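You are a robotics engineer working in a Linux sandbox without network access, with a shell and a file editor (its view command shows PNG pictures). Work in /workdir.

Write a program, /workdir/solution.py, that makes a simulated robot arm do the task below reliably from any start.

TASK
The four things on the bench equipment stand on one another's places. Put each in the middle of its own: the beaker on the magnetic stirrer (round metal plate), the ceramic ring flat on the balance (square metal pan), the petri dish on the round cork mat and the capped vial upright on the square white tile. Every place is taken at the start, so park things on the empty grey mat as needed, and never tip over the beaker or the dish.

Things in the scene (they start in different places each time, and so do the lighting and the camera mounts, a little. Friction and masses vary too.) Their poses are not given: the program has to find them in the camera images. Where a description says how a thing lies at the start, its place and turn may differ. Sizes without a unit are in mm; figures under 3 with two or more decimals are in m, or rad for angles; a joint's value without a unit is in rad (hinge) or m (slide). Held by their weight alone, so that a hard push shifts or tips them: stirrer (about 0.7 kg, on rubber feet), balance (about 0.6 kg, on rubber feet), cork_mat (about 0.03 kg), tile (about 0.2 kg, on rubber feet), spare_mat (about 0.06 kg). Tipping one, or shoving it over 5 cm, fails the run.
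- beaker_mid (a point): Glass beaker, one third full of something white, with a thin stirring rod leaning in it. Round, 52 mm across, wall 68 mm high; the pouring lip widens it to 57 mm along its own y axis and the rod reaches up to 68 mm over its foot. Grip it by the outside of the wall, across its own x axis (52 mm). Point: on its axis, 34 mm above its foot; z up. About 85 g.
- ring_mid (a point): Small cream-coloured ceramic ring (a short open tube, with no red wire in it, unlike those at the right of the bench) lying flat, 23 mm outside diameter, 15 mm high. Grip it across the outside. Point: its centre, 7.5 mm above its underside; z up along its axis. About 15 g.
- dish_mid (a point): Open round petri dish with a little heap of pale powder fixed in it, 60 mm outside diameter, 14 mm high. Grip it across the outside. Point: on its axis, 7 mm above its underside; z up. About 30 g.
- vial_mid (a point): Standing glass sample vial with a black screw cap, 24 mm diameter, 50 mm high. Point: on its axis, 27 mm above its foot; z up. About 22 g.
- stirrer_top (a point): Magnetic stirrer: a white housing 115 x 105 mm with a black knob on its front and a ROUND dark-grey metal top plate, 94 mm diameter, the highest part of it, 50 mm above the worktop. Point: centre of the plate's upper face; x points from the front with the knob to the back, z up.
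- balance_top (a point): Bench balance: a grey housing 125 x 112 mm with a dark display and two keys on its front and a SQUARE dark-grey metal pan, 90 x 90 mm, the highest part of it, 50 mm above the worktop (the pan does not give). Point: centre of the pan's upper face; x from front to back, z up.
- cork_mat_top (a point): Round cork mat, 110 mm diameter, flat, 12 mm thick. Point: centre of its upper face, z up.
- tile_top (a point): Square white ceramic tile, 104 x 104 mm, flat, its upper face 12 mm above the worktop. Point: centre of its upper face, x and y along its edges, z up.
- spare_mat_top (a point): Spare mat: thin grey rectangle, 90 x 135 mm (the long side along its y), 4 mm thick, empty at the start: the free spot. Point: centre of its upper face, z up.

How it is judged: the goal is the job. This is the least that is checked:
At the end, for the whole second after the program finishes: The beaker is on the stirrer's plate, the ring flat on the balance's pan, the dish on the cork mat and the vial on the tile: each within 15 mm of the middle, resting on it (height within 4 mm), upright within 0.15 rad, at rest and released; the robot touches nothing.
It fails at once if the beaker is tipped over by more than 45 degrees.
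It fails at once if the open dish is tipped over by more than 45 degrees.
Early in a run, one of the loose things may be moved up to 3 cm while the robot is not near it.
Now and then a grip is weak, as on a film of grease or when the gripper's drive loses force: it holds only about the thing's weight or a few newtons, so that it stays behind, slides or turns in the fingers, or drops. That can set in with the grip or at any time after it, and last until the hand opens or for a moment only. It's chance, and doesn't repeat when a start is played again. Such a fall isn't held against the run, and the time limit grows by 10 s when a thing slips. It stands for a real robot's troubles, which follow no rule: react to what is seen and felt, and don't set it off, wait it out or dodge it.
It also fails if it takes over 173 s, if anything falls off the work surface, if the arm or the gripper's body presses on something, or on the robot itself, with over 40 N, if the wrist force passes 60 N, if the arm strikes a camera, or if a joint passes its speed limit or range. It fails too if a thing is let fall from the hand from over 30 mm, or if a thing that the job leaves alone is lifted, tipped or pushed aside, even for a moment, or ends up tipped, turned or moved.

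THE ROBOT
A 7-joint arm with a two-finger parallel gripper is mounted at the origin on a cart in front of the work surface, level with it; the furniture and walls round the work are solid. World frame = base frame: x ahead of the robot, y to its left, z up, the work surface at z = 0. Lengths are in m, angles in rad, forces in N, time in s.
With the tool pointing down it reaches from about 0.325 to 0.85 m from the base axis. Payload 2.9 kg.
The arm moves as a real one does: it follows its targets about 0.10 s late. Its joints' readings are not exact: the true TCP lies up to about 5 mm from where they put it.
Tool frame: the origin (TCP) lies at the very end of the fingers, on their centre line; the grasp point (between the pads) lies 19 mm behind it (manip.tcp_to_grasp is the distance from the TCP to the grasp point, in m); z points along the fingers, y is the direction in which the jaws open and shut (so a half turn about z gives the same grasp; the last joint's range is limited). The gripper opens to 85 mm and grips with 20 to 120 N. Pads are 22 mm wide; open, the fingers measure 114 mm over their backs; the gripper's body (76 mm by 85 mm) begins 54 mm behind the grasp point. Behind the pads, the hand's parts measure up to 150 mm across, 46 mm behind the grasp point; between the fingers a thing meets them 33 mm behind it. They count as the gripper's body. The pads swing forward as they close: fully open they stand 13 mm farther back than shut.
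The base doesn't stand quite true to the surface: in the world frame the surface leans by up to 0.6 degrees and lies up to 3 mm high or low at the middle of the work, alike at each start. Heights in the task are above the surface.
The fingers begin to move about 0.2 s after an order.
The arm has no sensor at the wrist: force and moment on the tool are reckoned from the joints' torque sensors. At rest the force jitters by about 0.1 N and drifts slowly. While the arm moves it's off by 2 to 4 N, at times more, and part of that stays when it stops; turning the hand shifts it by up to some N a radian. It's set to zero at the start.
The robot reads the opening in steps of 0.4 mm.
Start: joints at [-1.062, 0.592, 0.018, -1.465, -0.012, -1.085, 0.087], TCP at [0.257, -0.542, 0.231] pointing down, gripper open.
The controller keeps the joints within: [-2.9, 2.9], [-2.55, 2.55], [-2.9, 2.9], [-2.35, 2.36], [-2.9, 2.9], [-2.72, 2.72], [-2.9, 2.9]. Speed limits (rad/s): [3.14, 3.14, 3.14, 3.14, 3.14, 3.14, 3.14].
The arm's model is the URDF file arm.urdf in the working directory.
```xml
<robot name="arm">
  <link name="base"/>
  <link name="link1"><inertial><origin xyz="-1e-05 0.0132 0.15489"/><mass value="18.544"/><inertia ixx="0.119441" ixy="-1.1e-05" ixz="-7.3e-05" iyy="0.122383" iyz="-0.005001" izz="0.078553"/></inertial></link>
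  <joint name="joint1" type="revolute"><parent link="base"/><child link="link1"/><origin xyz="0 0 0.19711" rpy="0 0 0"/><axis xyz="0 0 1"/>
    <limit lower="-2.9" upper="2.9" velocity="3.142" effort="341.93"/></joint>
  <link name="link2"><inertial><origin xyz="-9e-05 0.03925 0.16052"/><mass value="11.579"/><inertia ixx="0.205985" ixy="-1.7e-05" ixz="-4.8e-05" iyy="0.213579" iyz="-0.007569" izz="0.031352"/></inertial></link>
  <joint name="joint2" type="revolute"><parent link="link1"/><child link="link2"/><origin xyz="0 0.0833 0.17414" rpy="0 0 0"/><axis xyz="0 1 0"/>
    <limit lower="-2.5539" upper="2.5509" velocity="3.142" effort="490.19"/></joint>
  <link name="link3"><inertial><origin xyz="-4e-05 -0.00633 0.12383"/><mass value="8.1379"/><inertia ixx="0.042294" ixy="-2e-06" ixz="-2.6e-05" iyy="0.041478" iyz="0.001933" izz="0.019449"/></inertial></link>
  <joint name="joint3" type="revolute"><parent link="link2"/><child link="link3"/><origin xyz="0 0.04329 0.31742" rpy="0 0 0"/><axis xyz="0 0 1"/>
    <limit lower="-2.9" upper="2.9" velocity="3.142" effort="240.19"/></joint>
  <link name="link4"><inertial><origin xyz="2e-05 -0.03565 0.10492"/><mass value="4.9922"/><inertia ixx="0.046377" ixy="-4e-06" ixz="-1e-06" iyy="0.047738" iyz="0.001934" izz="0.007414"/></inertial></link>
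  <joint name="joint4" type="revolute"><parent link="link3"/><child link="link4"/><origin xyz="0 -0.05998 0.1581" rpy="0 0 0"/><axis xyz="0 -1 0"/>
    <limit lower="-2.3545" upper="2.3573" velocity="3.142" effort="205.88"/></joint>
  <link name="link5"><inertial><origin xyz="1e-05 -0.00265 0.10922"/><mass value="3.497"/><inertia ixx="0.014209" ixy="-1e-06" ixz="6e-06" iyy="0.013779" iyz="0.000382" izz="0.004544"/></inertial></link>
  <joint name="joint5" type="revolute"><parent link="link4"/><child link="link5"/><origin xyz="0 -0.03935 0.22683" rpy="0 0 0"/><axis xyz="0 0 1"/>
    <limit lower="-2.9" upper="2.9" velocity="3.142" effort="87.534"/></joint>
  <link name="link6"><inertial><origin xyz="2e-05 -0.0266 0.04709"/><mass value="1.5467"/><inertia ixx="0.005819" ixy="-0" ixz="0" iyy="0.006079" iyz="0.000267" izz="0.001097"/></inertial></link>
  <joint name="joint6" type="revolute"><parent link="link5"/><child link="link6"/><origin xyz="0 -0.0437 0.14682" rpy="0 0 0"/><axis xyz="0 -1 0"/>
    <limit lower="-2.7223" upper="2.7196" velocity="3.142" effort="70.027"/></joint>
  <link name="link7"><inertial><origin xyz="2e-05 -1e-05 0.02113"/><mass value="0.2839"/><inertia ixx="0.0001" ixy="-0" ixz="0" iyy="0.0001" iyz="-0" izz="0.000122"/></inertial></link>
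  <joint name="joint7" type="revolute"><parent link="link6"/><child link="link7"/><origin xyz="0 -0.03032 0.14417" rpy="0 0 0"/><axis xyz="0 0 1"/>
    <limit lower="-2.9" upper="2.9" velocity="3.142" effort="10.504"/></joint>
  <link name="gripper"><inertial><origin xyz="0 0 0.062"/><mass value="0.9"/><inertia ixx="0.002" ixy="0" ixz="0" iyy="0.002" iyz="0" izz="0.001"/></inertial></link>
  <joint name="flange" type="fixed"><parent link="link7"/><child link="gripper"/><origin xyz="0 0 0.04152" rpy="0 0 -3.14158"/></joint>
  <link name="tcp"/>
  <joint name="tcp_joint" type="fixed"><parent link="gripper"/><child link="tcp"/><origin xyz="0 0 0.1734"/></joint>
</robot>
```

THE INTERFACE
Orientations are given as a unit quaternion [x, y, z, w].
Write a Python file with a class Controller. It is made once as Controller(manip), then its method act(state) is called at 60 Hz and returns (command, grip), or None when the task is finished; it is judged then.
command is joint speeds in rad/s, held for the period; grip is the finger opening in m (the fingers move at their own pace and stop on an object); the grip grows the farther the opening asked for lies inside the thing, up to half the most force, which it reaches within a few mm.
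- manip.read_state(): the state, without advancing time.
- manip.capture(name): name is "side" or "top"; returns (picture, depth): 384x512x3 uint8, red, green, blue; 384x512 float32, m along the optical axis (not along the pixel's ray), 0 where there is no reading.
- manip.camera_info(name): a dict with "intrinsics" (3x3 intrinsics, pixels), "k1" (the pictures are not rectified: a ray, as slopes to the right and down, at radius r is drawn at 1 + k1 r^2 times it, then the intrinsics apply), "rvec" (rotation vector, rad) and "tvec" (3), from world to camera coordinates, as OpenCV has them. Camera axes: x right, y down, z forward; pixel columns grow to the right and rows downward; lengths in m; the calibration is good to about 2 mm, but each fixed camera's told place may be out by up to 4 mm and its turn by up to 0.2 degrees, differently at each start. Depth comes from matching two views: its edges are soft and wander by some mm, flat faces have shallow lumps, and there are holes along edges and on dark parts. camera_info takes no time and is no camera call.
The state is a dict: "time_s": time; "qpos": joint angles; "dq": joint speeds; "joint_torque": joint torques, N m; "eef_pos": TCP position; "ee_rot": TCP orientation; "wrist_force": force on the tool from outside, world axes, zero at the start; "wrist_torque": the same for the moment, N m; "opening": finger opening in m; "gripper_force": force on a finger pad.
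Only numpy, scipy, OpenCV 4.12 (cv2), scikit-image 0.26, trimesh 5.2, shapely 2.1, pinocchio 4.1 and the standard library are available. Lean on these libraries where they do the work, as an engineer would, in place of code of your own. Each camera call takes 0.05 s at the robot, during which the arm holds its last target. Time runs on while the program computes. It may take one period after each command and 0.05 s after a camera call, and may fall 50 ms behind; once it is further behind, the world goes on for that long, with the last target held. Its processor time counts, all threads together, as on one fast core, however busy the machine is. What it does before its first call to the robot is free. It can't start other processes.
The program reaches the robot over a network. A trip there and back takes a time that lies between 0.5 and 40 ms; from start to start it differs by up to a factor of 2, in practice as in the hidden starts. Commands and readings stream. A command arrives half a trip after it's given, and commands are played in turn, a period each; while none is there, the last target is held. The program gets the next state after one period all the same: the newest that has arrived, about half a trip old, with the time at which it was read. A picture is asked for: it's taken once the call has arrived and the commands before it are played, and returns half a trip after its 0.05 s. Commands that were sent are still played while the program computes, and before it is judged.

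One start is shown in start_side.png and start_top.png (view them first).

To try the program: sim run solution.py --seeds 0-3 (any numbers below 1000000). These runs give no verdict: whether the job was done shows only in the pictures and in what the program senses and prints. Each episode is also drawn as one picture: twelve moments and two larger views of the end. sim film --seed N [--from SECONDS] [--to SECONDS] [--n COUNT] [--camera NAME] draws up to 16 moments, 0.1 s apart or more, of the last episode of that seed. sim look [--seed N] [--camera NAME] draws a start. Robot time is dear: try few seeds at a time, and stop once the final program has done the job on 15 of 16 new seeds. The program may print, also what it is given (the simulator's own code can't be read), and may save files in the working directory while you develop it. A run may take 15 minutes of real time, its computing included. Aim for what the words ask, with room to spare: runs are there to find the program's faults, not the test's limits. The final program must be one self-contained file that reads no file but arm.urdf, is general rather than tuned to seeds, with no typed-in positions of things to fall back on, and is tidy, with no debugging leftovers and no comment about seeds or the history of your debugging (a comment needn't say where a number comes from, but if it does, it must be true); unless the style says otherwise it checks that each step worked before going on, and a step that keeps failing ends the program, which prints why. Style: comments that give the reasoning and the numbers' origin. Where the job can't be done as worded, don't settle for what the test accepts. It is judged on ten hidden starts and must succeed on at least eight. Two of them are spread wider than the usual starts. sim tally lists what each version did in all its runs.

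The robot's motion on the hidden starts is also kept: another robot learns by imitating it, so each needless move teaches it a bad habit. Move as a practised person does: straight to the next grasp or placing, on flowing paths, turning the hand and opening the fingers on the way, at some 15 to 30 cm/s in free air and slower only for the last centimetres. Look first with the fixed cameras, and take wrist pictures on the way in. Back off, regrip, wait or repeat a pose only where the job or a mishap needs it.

View /workdir/start_side.png

View /workdir/start_top.png

```bash
cd /workdir; ls -la; sim --help; sim run --help; sim look --help; sim film --help; nproc; python3 -V; python3 -c "import matplotlib; print(matplotlib.__version__)"
```

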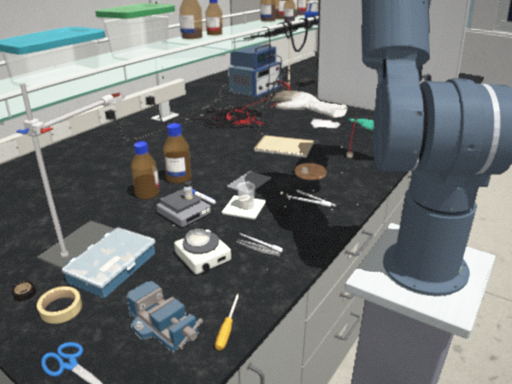

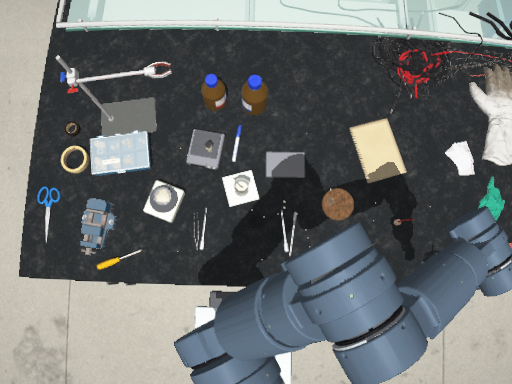

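```text
total 644
drwxr-xr-x  3 agent agent   4096 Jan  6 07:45 .
drwxr-xr-x 23 root  root    4096 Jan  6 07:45 ..
-rw-r--r--  1 agent agent   3506 Jan  1  1970 arm.urdf
drwxr-xr-x  2 agent agent   4096 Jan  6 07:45 pics
-rw-r--r--  1 agent agent 338786 Jan  1  1970 start_side.png
-rw-r--r--  1 agent agent 301092 Jan  1  1970 start_top.png
usage: sim [-h] {run,look,film,tally} ...

positional arguments:
  {run,look,film,tally}

options:
  -h, --help            show this help message and exit
usage: sim run [-h] [--seeds SEEDS] [--film] program

positional arguments:
  program

options:
  -h, --help     show this help message and exit
  --seeds SEEDS
  --film
usage: sim look [-h] [--seed SEED] [--camera CAMERA]

options:
  -h, --help       show this help message and exit
  --seed SEED
  --camera CAMERA
usage: sim film [-h] [--seed SEED] [--from START] [--to STOP] [--n N]
                [--camera CAMERA]

options:
  -h, --help       show this help message and exit
  --seed SEED
  --from START
  --to STOP
  --n N
  --camera CAMERA
4
Python 3.13.15
Traceback (most recent call last):
  File "<string>", line 1, in <module>
    import matplotlib; print(matplotlib.__version__)
    ^^^^^^^^^^^^^^^^^
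ModuleNotFoundError: No module named 'matplotlib'
```

```bash
cd /workdir; cat arm.urdf | head -5; ls pics; sim tally; sim look --seed 1; sim look --seed 2 --camera top; ls pics
```

```text
<robot name="arm">
  <link name="base"/>
  <link name="link1"><inertial><origin xyz="-1e-05 0.0132 0.15489"/><mass value="18.544"/><inertia ixx="0.119441" ixy="-1.1e-05" ixz="-7.3e-05" iyy="0.122383" iyz="-0.005001" izz="0.078553"/></inertial></link>
  <joint name="joint1" type="revolute"><parent link="base"/><child link="link1"/><origin xyz="0 0 0.19711" rpy="0 0 0"/><axis xyz="0 0 1"/>
    <limit lower="-2.9" upper="2.9" velocity="3.142" effort="341.93"/></joint>
no runs yet
picture: /workdir/pics/look_1.png
picture: /workdir/pics/look_2.png
look_1.png
look_2.png
```

View /workdir/pics/look_1.png

View /workdir/pics/look_2.png

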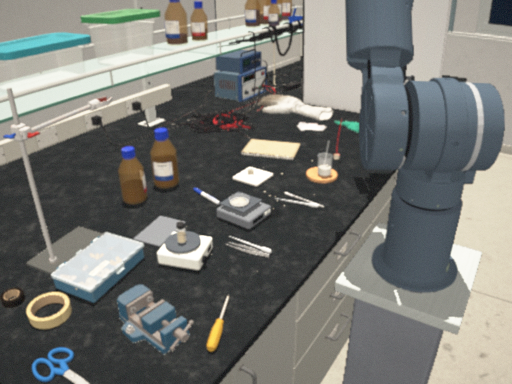

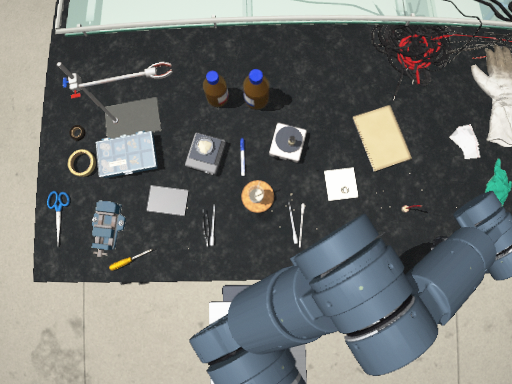

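```bash
mkdir -p /workdir/dev/data; cd /workdir; cat > dev/grab.py <<'E'
import numpy as np, pickle, time, os, glob
class Controller:
    def __init__(s, manip):
        s.m=manip
    def act(s, state):
        d={'state':state,'tcp_to_grasp':s.m.tcp_to_grasp}
        for c in ('top','side'):
            d[c+'_info']=s.m.camera_info(c)
            d[c]=[s.m.capture(c) for _ in range(3)]
        n=len(glob.glob('/workdir/dev/data/g*.pkl'))
        name='/workdir/dev/data/g%03d_%d.pkl'%(n,os.getpid())
        pickle.dump(d,open(name,'wb'))
        print(name, s.m.read_state()['time_s'])
        if n==0: print(state, d['top_info'], d['side_info'], [a for a in dir(s.m) if a[0]!='_'])
        return None
E
time sim run dev/grab.py --seeds 0-5; ls dev/data pics
```

```text
seed 0: ran (1.67 s)
  peaks (forces smoothed over 0.04 s; joint_speed as a share of its limit): {'wrist_N': 0.68, 'joint_speed': 0.0}
  printed:
    /workdir/dev/data/g003_987.pkl 0.3667
seed 1: ran (1.66 s)
  peaks (forces smoothed over 0.04 s; joint_speed as a share of its limit): {'wrist_N': 0.68, 'joint_speed': 0.0}
  printed:
    /workdir/dev/data/g001_992.pkl 0.3583
seed 2: ran (1.65 s)
  peaks (forces smoothed over 0.04 s; joint_speed as a share of its limit): {'wrist_N': 0.68, 'joint_speed': 0.0}
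  printed:
    /workdir/dev/data/g000_993.pkl 0.35
    {'time_s': 0.0, 'qpos': array([-1.06236715,  0.60216963,  0.02005898, -1.47150013, -0.01045916,
           -1.08489337,  0.08720028]), 'dq': array([-0.00878622, -0.00265849, -0.00752748,  0.00143783, -0.00252419,
            0.00045157,  0.00024674]), 'joint_torque': array([-4.21077919e-01, -8.21299000e+01, -7.18847871e+00,  2.25085614e+01,
           -1.76654031e+00, -1.14299568e-01, -7.04803145e-03]), 'eef_pos': array([ 0.25536885, -0.53753329,  0.22276434]), 'ee_rot': array([ 0.84509575, -0.53454753, -0.00697788, -0.00484048]), 'wrist_force': array([0., 0., 0.]), 'wrist_torque': array([ 0.00070048,  0.00365447, -0.00199036]), 'gripper_force': 0.0, 'opening': 0.085579} {'intrinsics': array([[422.05529351,   0.        , 259.02478544],
           [  0.        , 422.05529351, 193.98899754],
           [  0.        ,   0.        ,   1.        ]]), 'k1': -0.15623066475885578, 'rvec': array([ 2.09929769, -2.16234844,  0.16977833]), 'tvec': array([-0.00453924,  0.50708694,  1.36559596])} {'intrinsics': array([[444.03325789,   0.        , 257.36706351],
           [  0.        , 444.03325789, 188.66646591],
           [  0.        ,   0.        ,   1.        ]]), 'k1': -0.12849036848834436, 'rvec': array([ 0.68881948, -2.33610189,  1.41240268]), 'tvec': array([0.42952397, 0.20129584, 1.08558699])} ['IKError', 'camera_info', 'capture', 'read_state', 'tcp_to_grasp']
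seed 3: ran (1.67 s)
  peaks (forces smoothed over 0.04 s; joint_speed as a share of its limit): {'wrist_N': 0.68, 'joint_speed': 0.0}
  printed:
    /workdir/dev/data/g002_991.pkl 0.3667
seed 4: ran (1.66 s)
  peaks (forces smoothed over 0.04 s; joint_speed as a share of its limit): {'wrist_N': 0.68, 'joint_speed': 0.0}
  printed:
    /workdir/dev/data/g005_1021.pkl 0.3583
seed 5: ran (1.68 s)
  peaks (forces smoothed over 0.04 s; joint_speed as a share of its limit): {'wrist_N': 0.68, 'joint_speed': 0.0}
  printed:
    /workdir/dev/data/g004_1023.pkl 0.375
6 run
dev/data:
g000_993.pkl
g001_992.pkl
g002_991.pkl
g003_987.pkl
g004_1023.pkl
g005_1021.pkl

pics:
look_1.png
look_2.png

real	0m16.595s
user	0m0.029s
sys	0m0.004s
```

```bash
cd /workdir/dev; mv data/g003_987.pkl data/s0.pkl; mv data/g001_992.pkl data/s1.pkl; mv data/g000_993.pkl data/s2.pkl; mv data/g002_991.pkl data/s3.pkl; mv data/g005_1021.pkl data/s4.pkl; mv data/g004_1023.pkl data/s5.pkl
cat > v.py <<'E'
import numpy as np, pickle, cv2, sys
def cloud(info, depth):
    K=info['intrinsics'];R=cv2.Rodrigues(np.array(info['rvec']))[0];t=np.array(info['tvec'])
    u,v=np.meshgrid(np.arange(512),np.arange(384))
    p=cv2.undistortPointsIter(np.stack([u,v],-1).reshape(-1,1,2).astype(np.float64),K,np.array([info['k1'],0,0,0]),None,None,(3,30,1e-9)).reshape(384,512,2)
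    r=np.dstack([p,np.ones((384,512))])
    return (r*depth[...,None]-t)@R
if __name__=='__main__':
  for s in range(6):
    d=pickle.load(open(f'data/s{s}.pkl','rb'))
    for c in ('top','side'):
        i=d[c+'_info'];R=cv2.Rodrigues(np.array(i['rvec']))[0]
        print(s,c,(-R.T@i['tvec']).round(3),R[2].round(3),i['intrinsics'][[0,0,1],[0,2,2]].round(1),round(i['k1'],3))
    print(d['tcp_to_grasp'], d['state']['qpos'].round(3))
    rows=[]
    for c,(x0,x1,y0,y1) in (('top',(130,380,105,245)),('side',(115,365,145,285))):
        im,dep=d[c][0]
        P=cloud(d[c+'_info'],dep)
        h=cv2.applyColorMap(np.clip((P[...,2]+0.015)/0.125*255,0,255).astype(np.uint8),cv2.COLORMAP_TURBO);h[dep==0]=0
        rows.append(np.hstack([cv2.resize(a[y0:y1,x0:x1],None,fx=4,fy=4,interpolation=cv2.INTER_NEAREST) for a in (im[...,::-1],h)]))
    cv2.imwrite(f'v{s}.png',np.vstack(rows))
E
python3 v.py
```

View /workdir/dev/v0.png

View /workdir/dev/v1.png

View /workdir/dev/v2.png

```text
0 top [ 0.287 -0.009  1.407] [ 0.171  0.001 -0.985] [422.1 259.  194. ] -0.156
0 side [-0.166  0.956  0.669] [ 0.499 -0.744 -0.446] [444.  257.4 188.7] -0.128
0.0187 [-1.062  0.602  0.02  -1.472 -0.01  -1.085  0.087]
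1 top [ 0.289 -0.02   1.404] [ 0.147 -0.005 -0.989] [422.1 259.  194. ] -0.156
1 side [-0.149  0.961  0.692] [ 0.478 -0.745 -0.466] [444.  257.4 188.7] -0.128
0.0187 [-1.062  0.602  0.02  -1.472 -0.01  -1.085  0.087]
2 top [ 0.273 -0.027  1.431] [ 0.166  0.005 -0.986] [422.1 259.  194. ] -0.156
2 side [-0.144  0.954  0.687] [ 0.505 -0.732 -0.457] [444.  257.4 188.7] -0.128
0.0187 [-1.062  0.602  0.02  -1.472 -0.01  -1.085  0.087]
3 top [ 0.289 -0.027  1.426] [ 0.154  0.006 -0.988] [422.1 259.  194. ] -0.156
3 side [-0.166  0.951  0.683] [ 0.509 -0.726 -0.463] [444.  257.4 188.7] -0.128
0.0187 [-1.062  0.602  0.02  -1.472 -0.01  -1.085  0.087]
4 top [ 0.291 -0.022  1.402] [ 0.173 -0.006 -0.985] [422.1 259.  194. ] -0.156
4 side [-0.159  0.963  0.693] [ 0.501 -0.74  -0.449] [444.  257.4 188.7] -0.128
0.0187 [-1.062  0.602  0.02  -1.471 -0.01  -1.085  0.087]
5 top [ 0.264 -0.021  1.431] [ 0.178 -0.001 -0.984] [422.1 259.  194. ] -0.156
5 side [-0.136  0.951  0.677] [ 0.491 -0.736 -0.466] [444.  257.4 188.7] -0.128
0.0187 [-1.062  0.602  0.02  -1.472 -0.01  -1.085  0.087]
```

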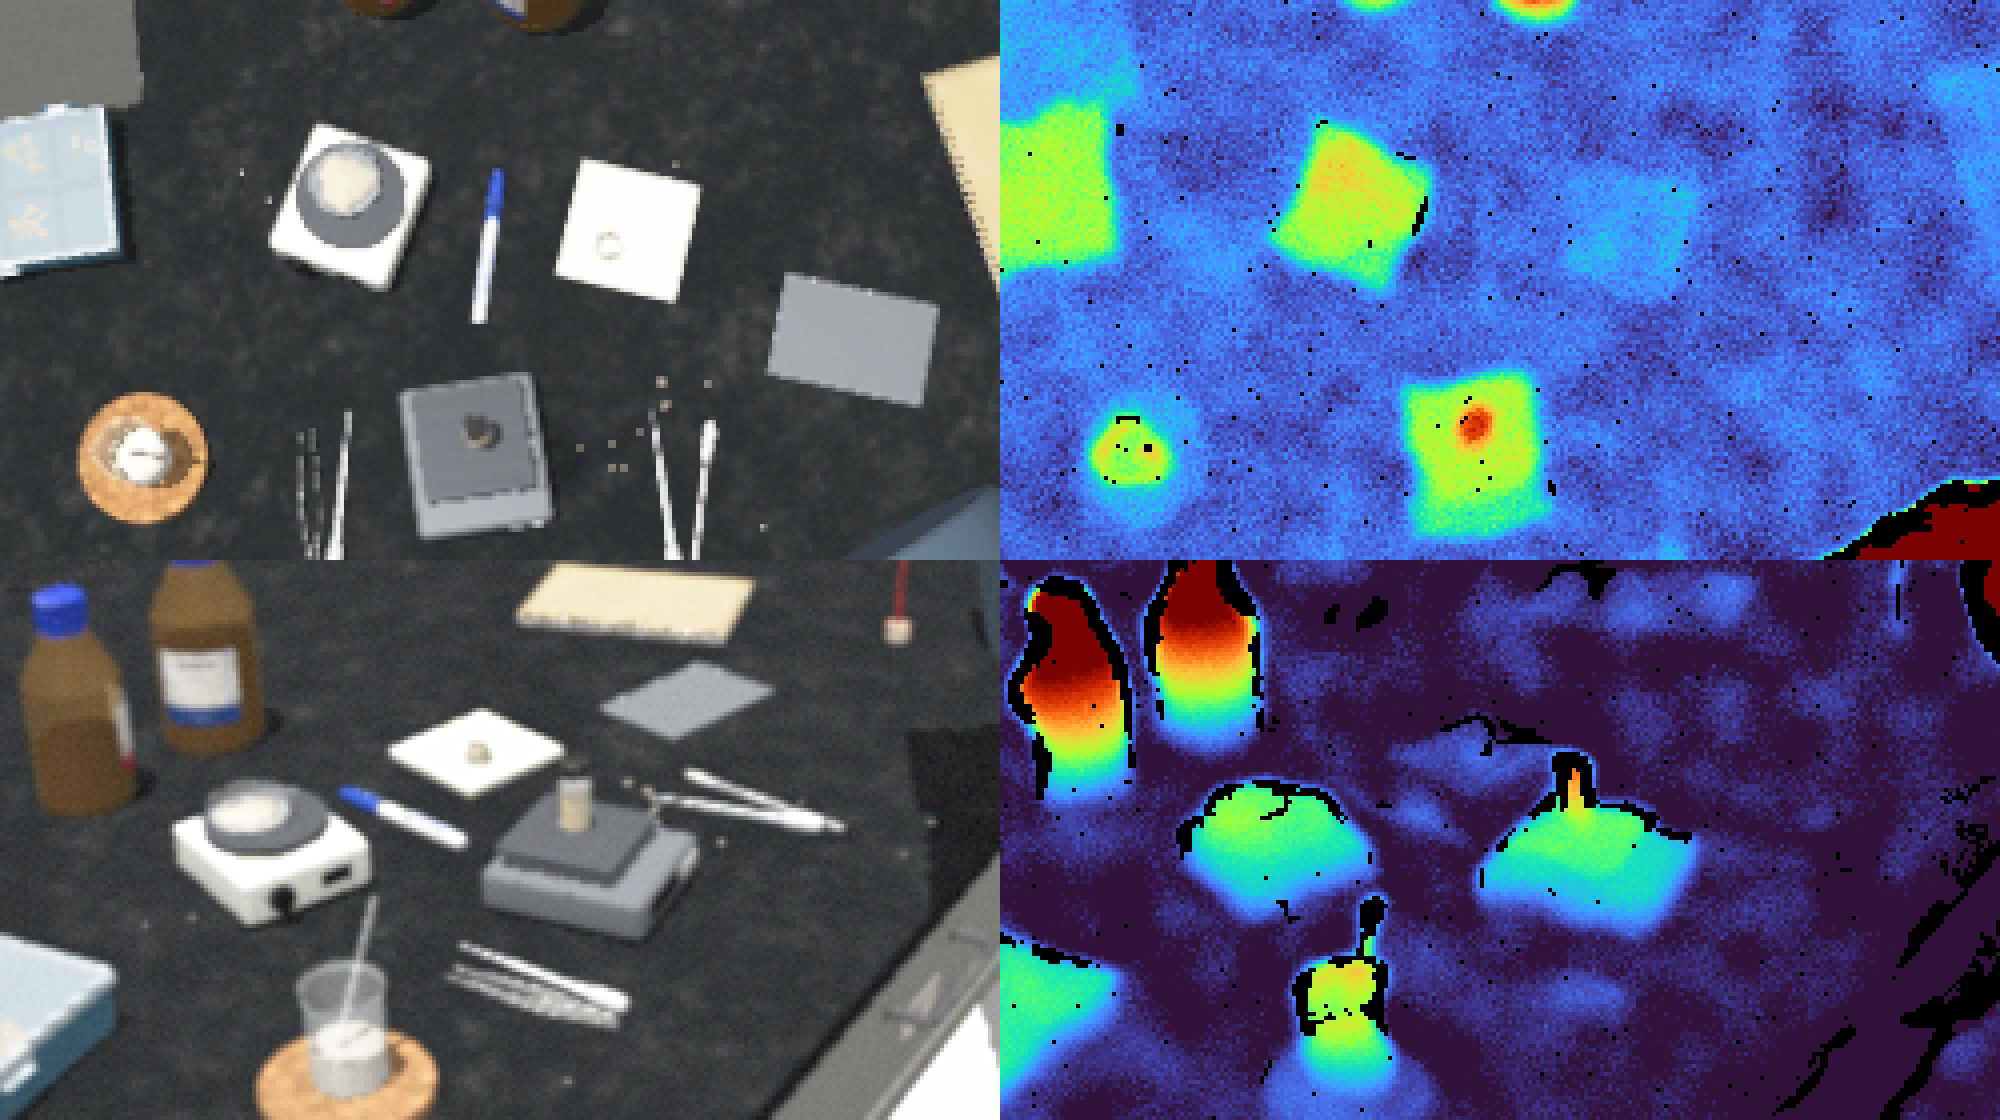

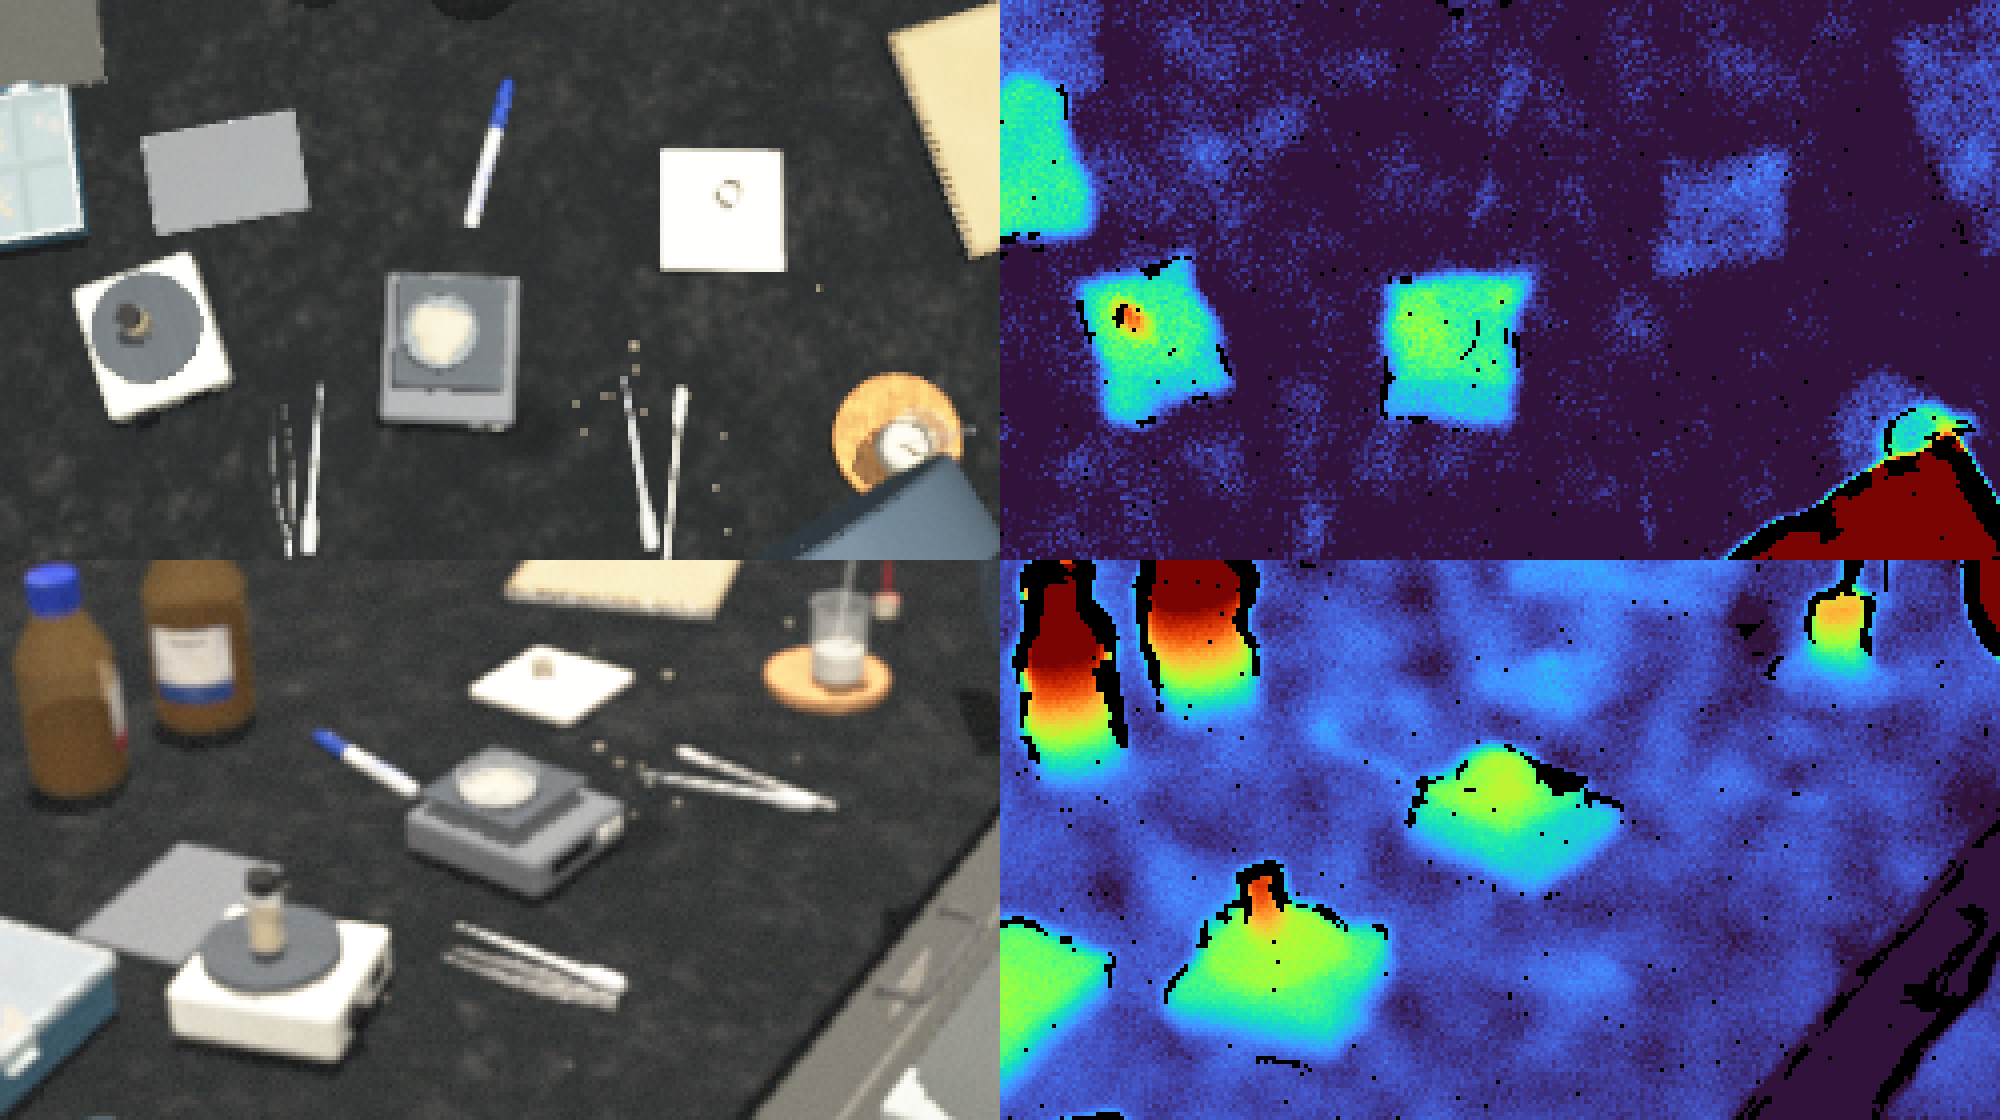

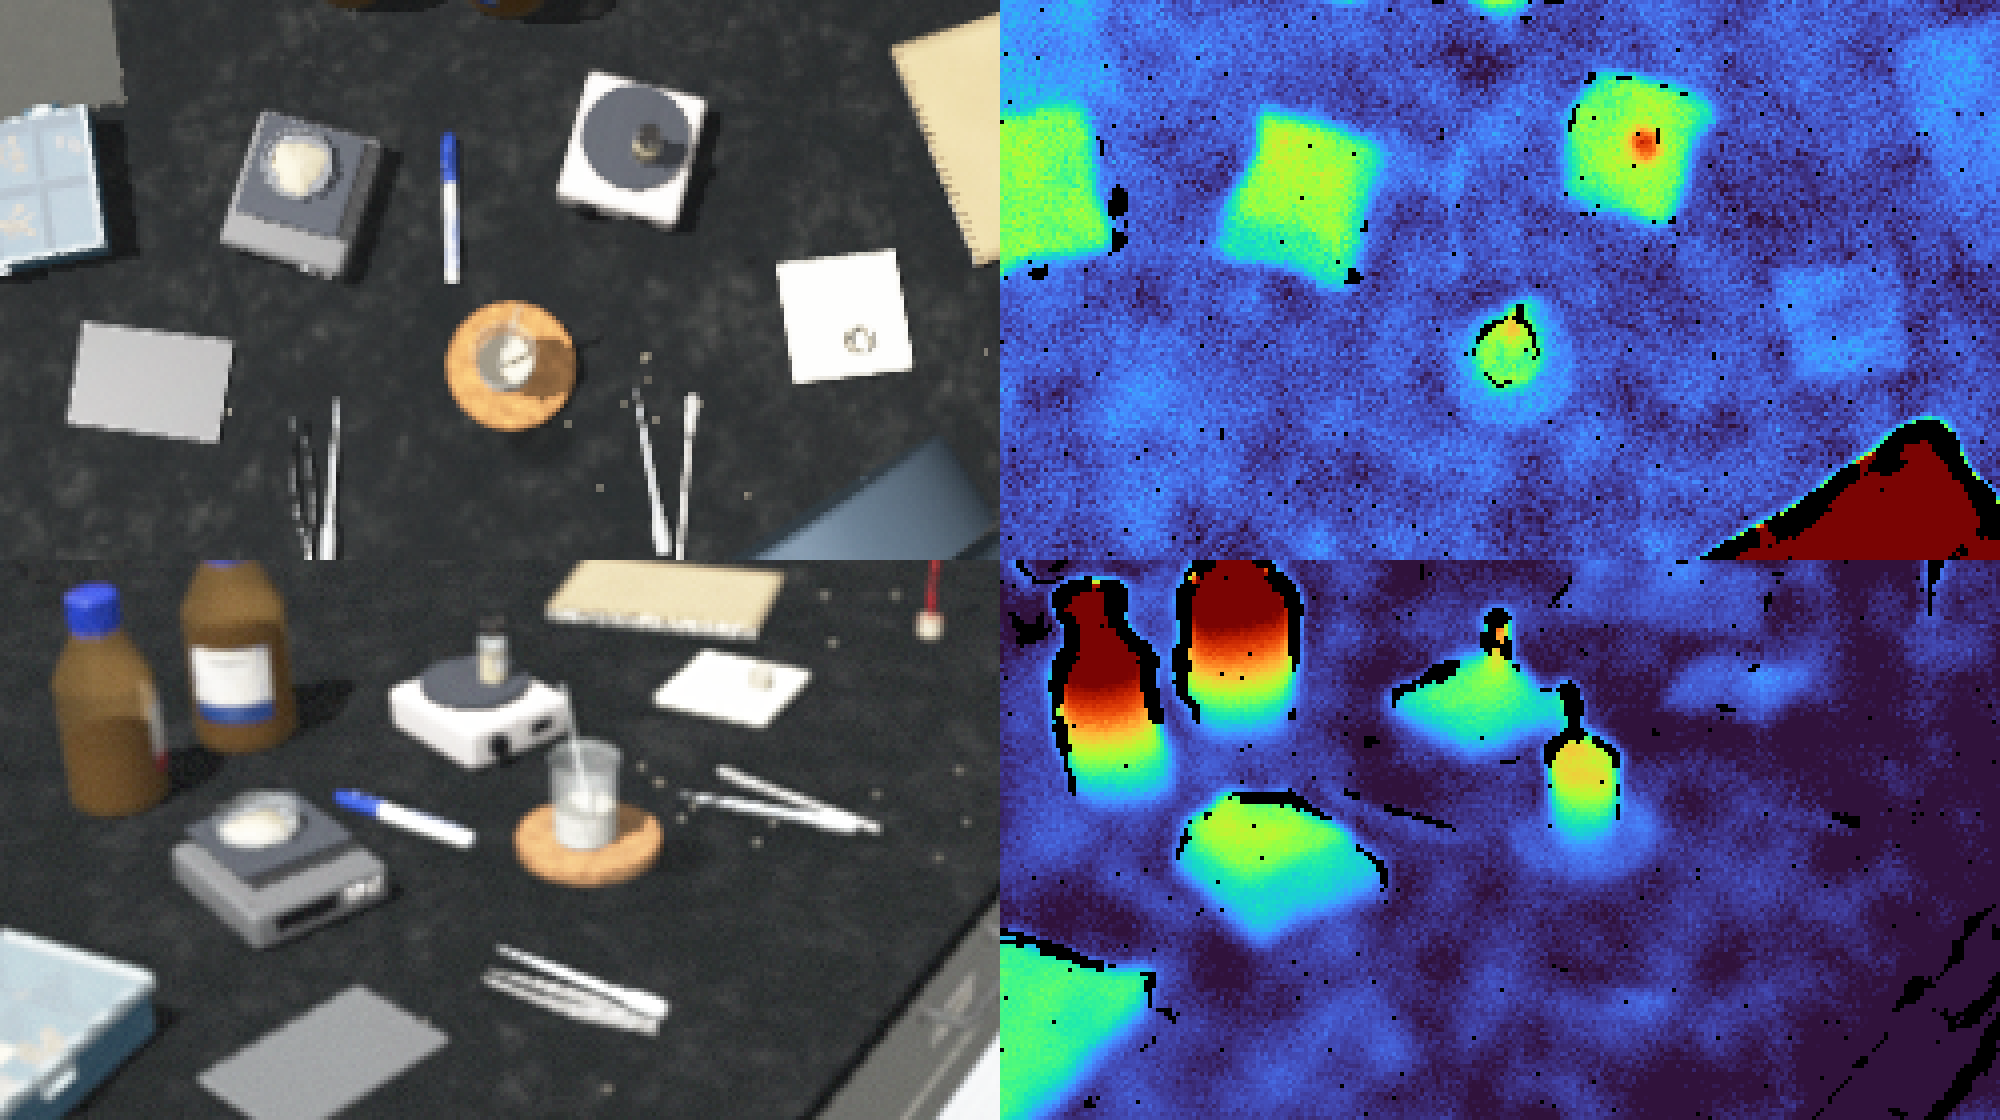

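View /workdir/dev/v3.png

View /workdir/dev/v4.png

View /workdir/dev/v5.png

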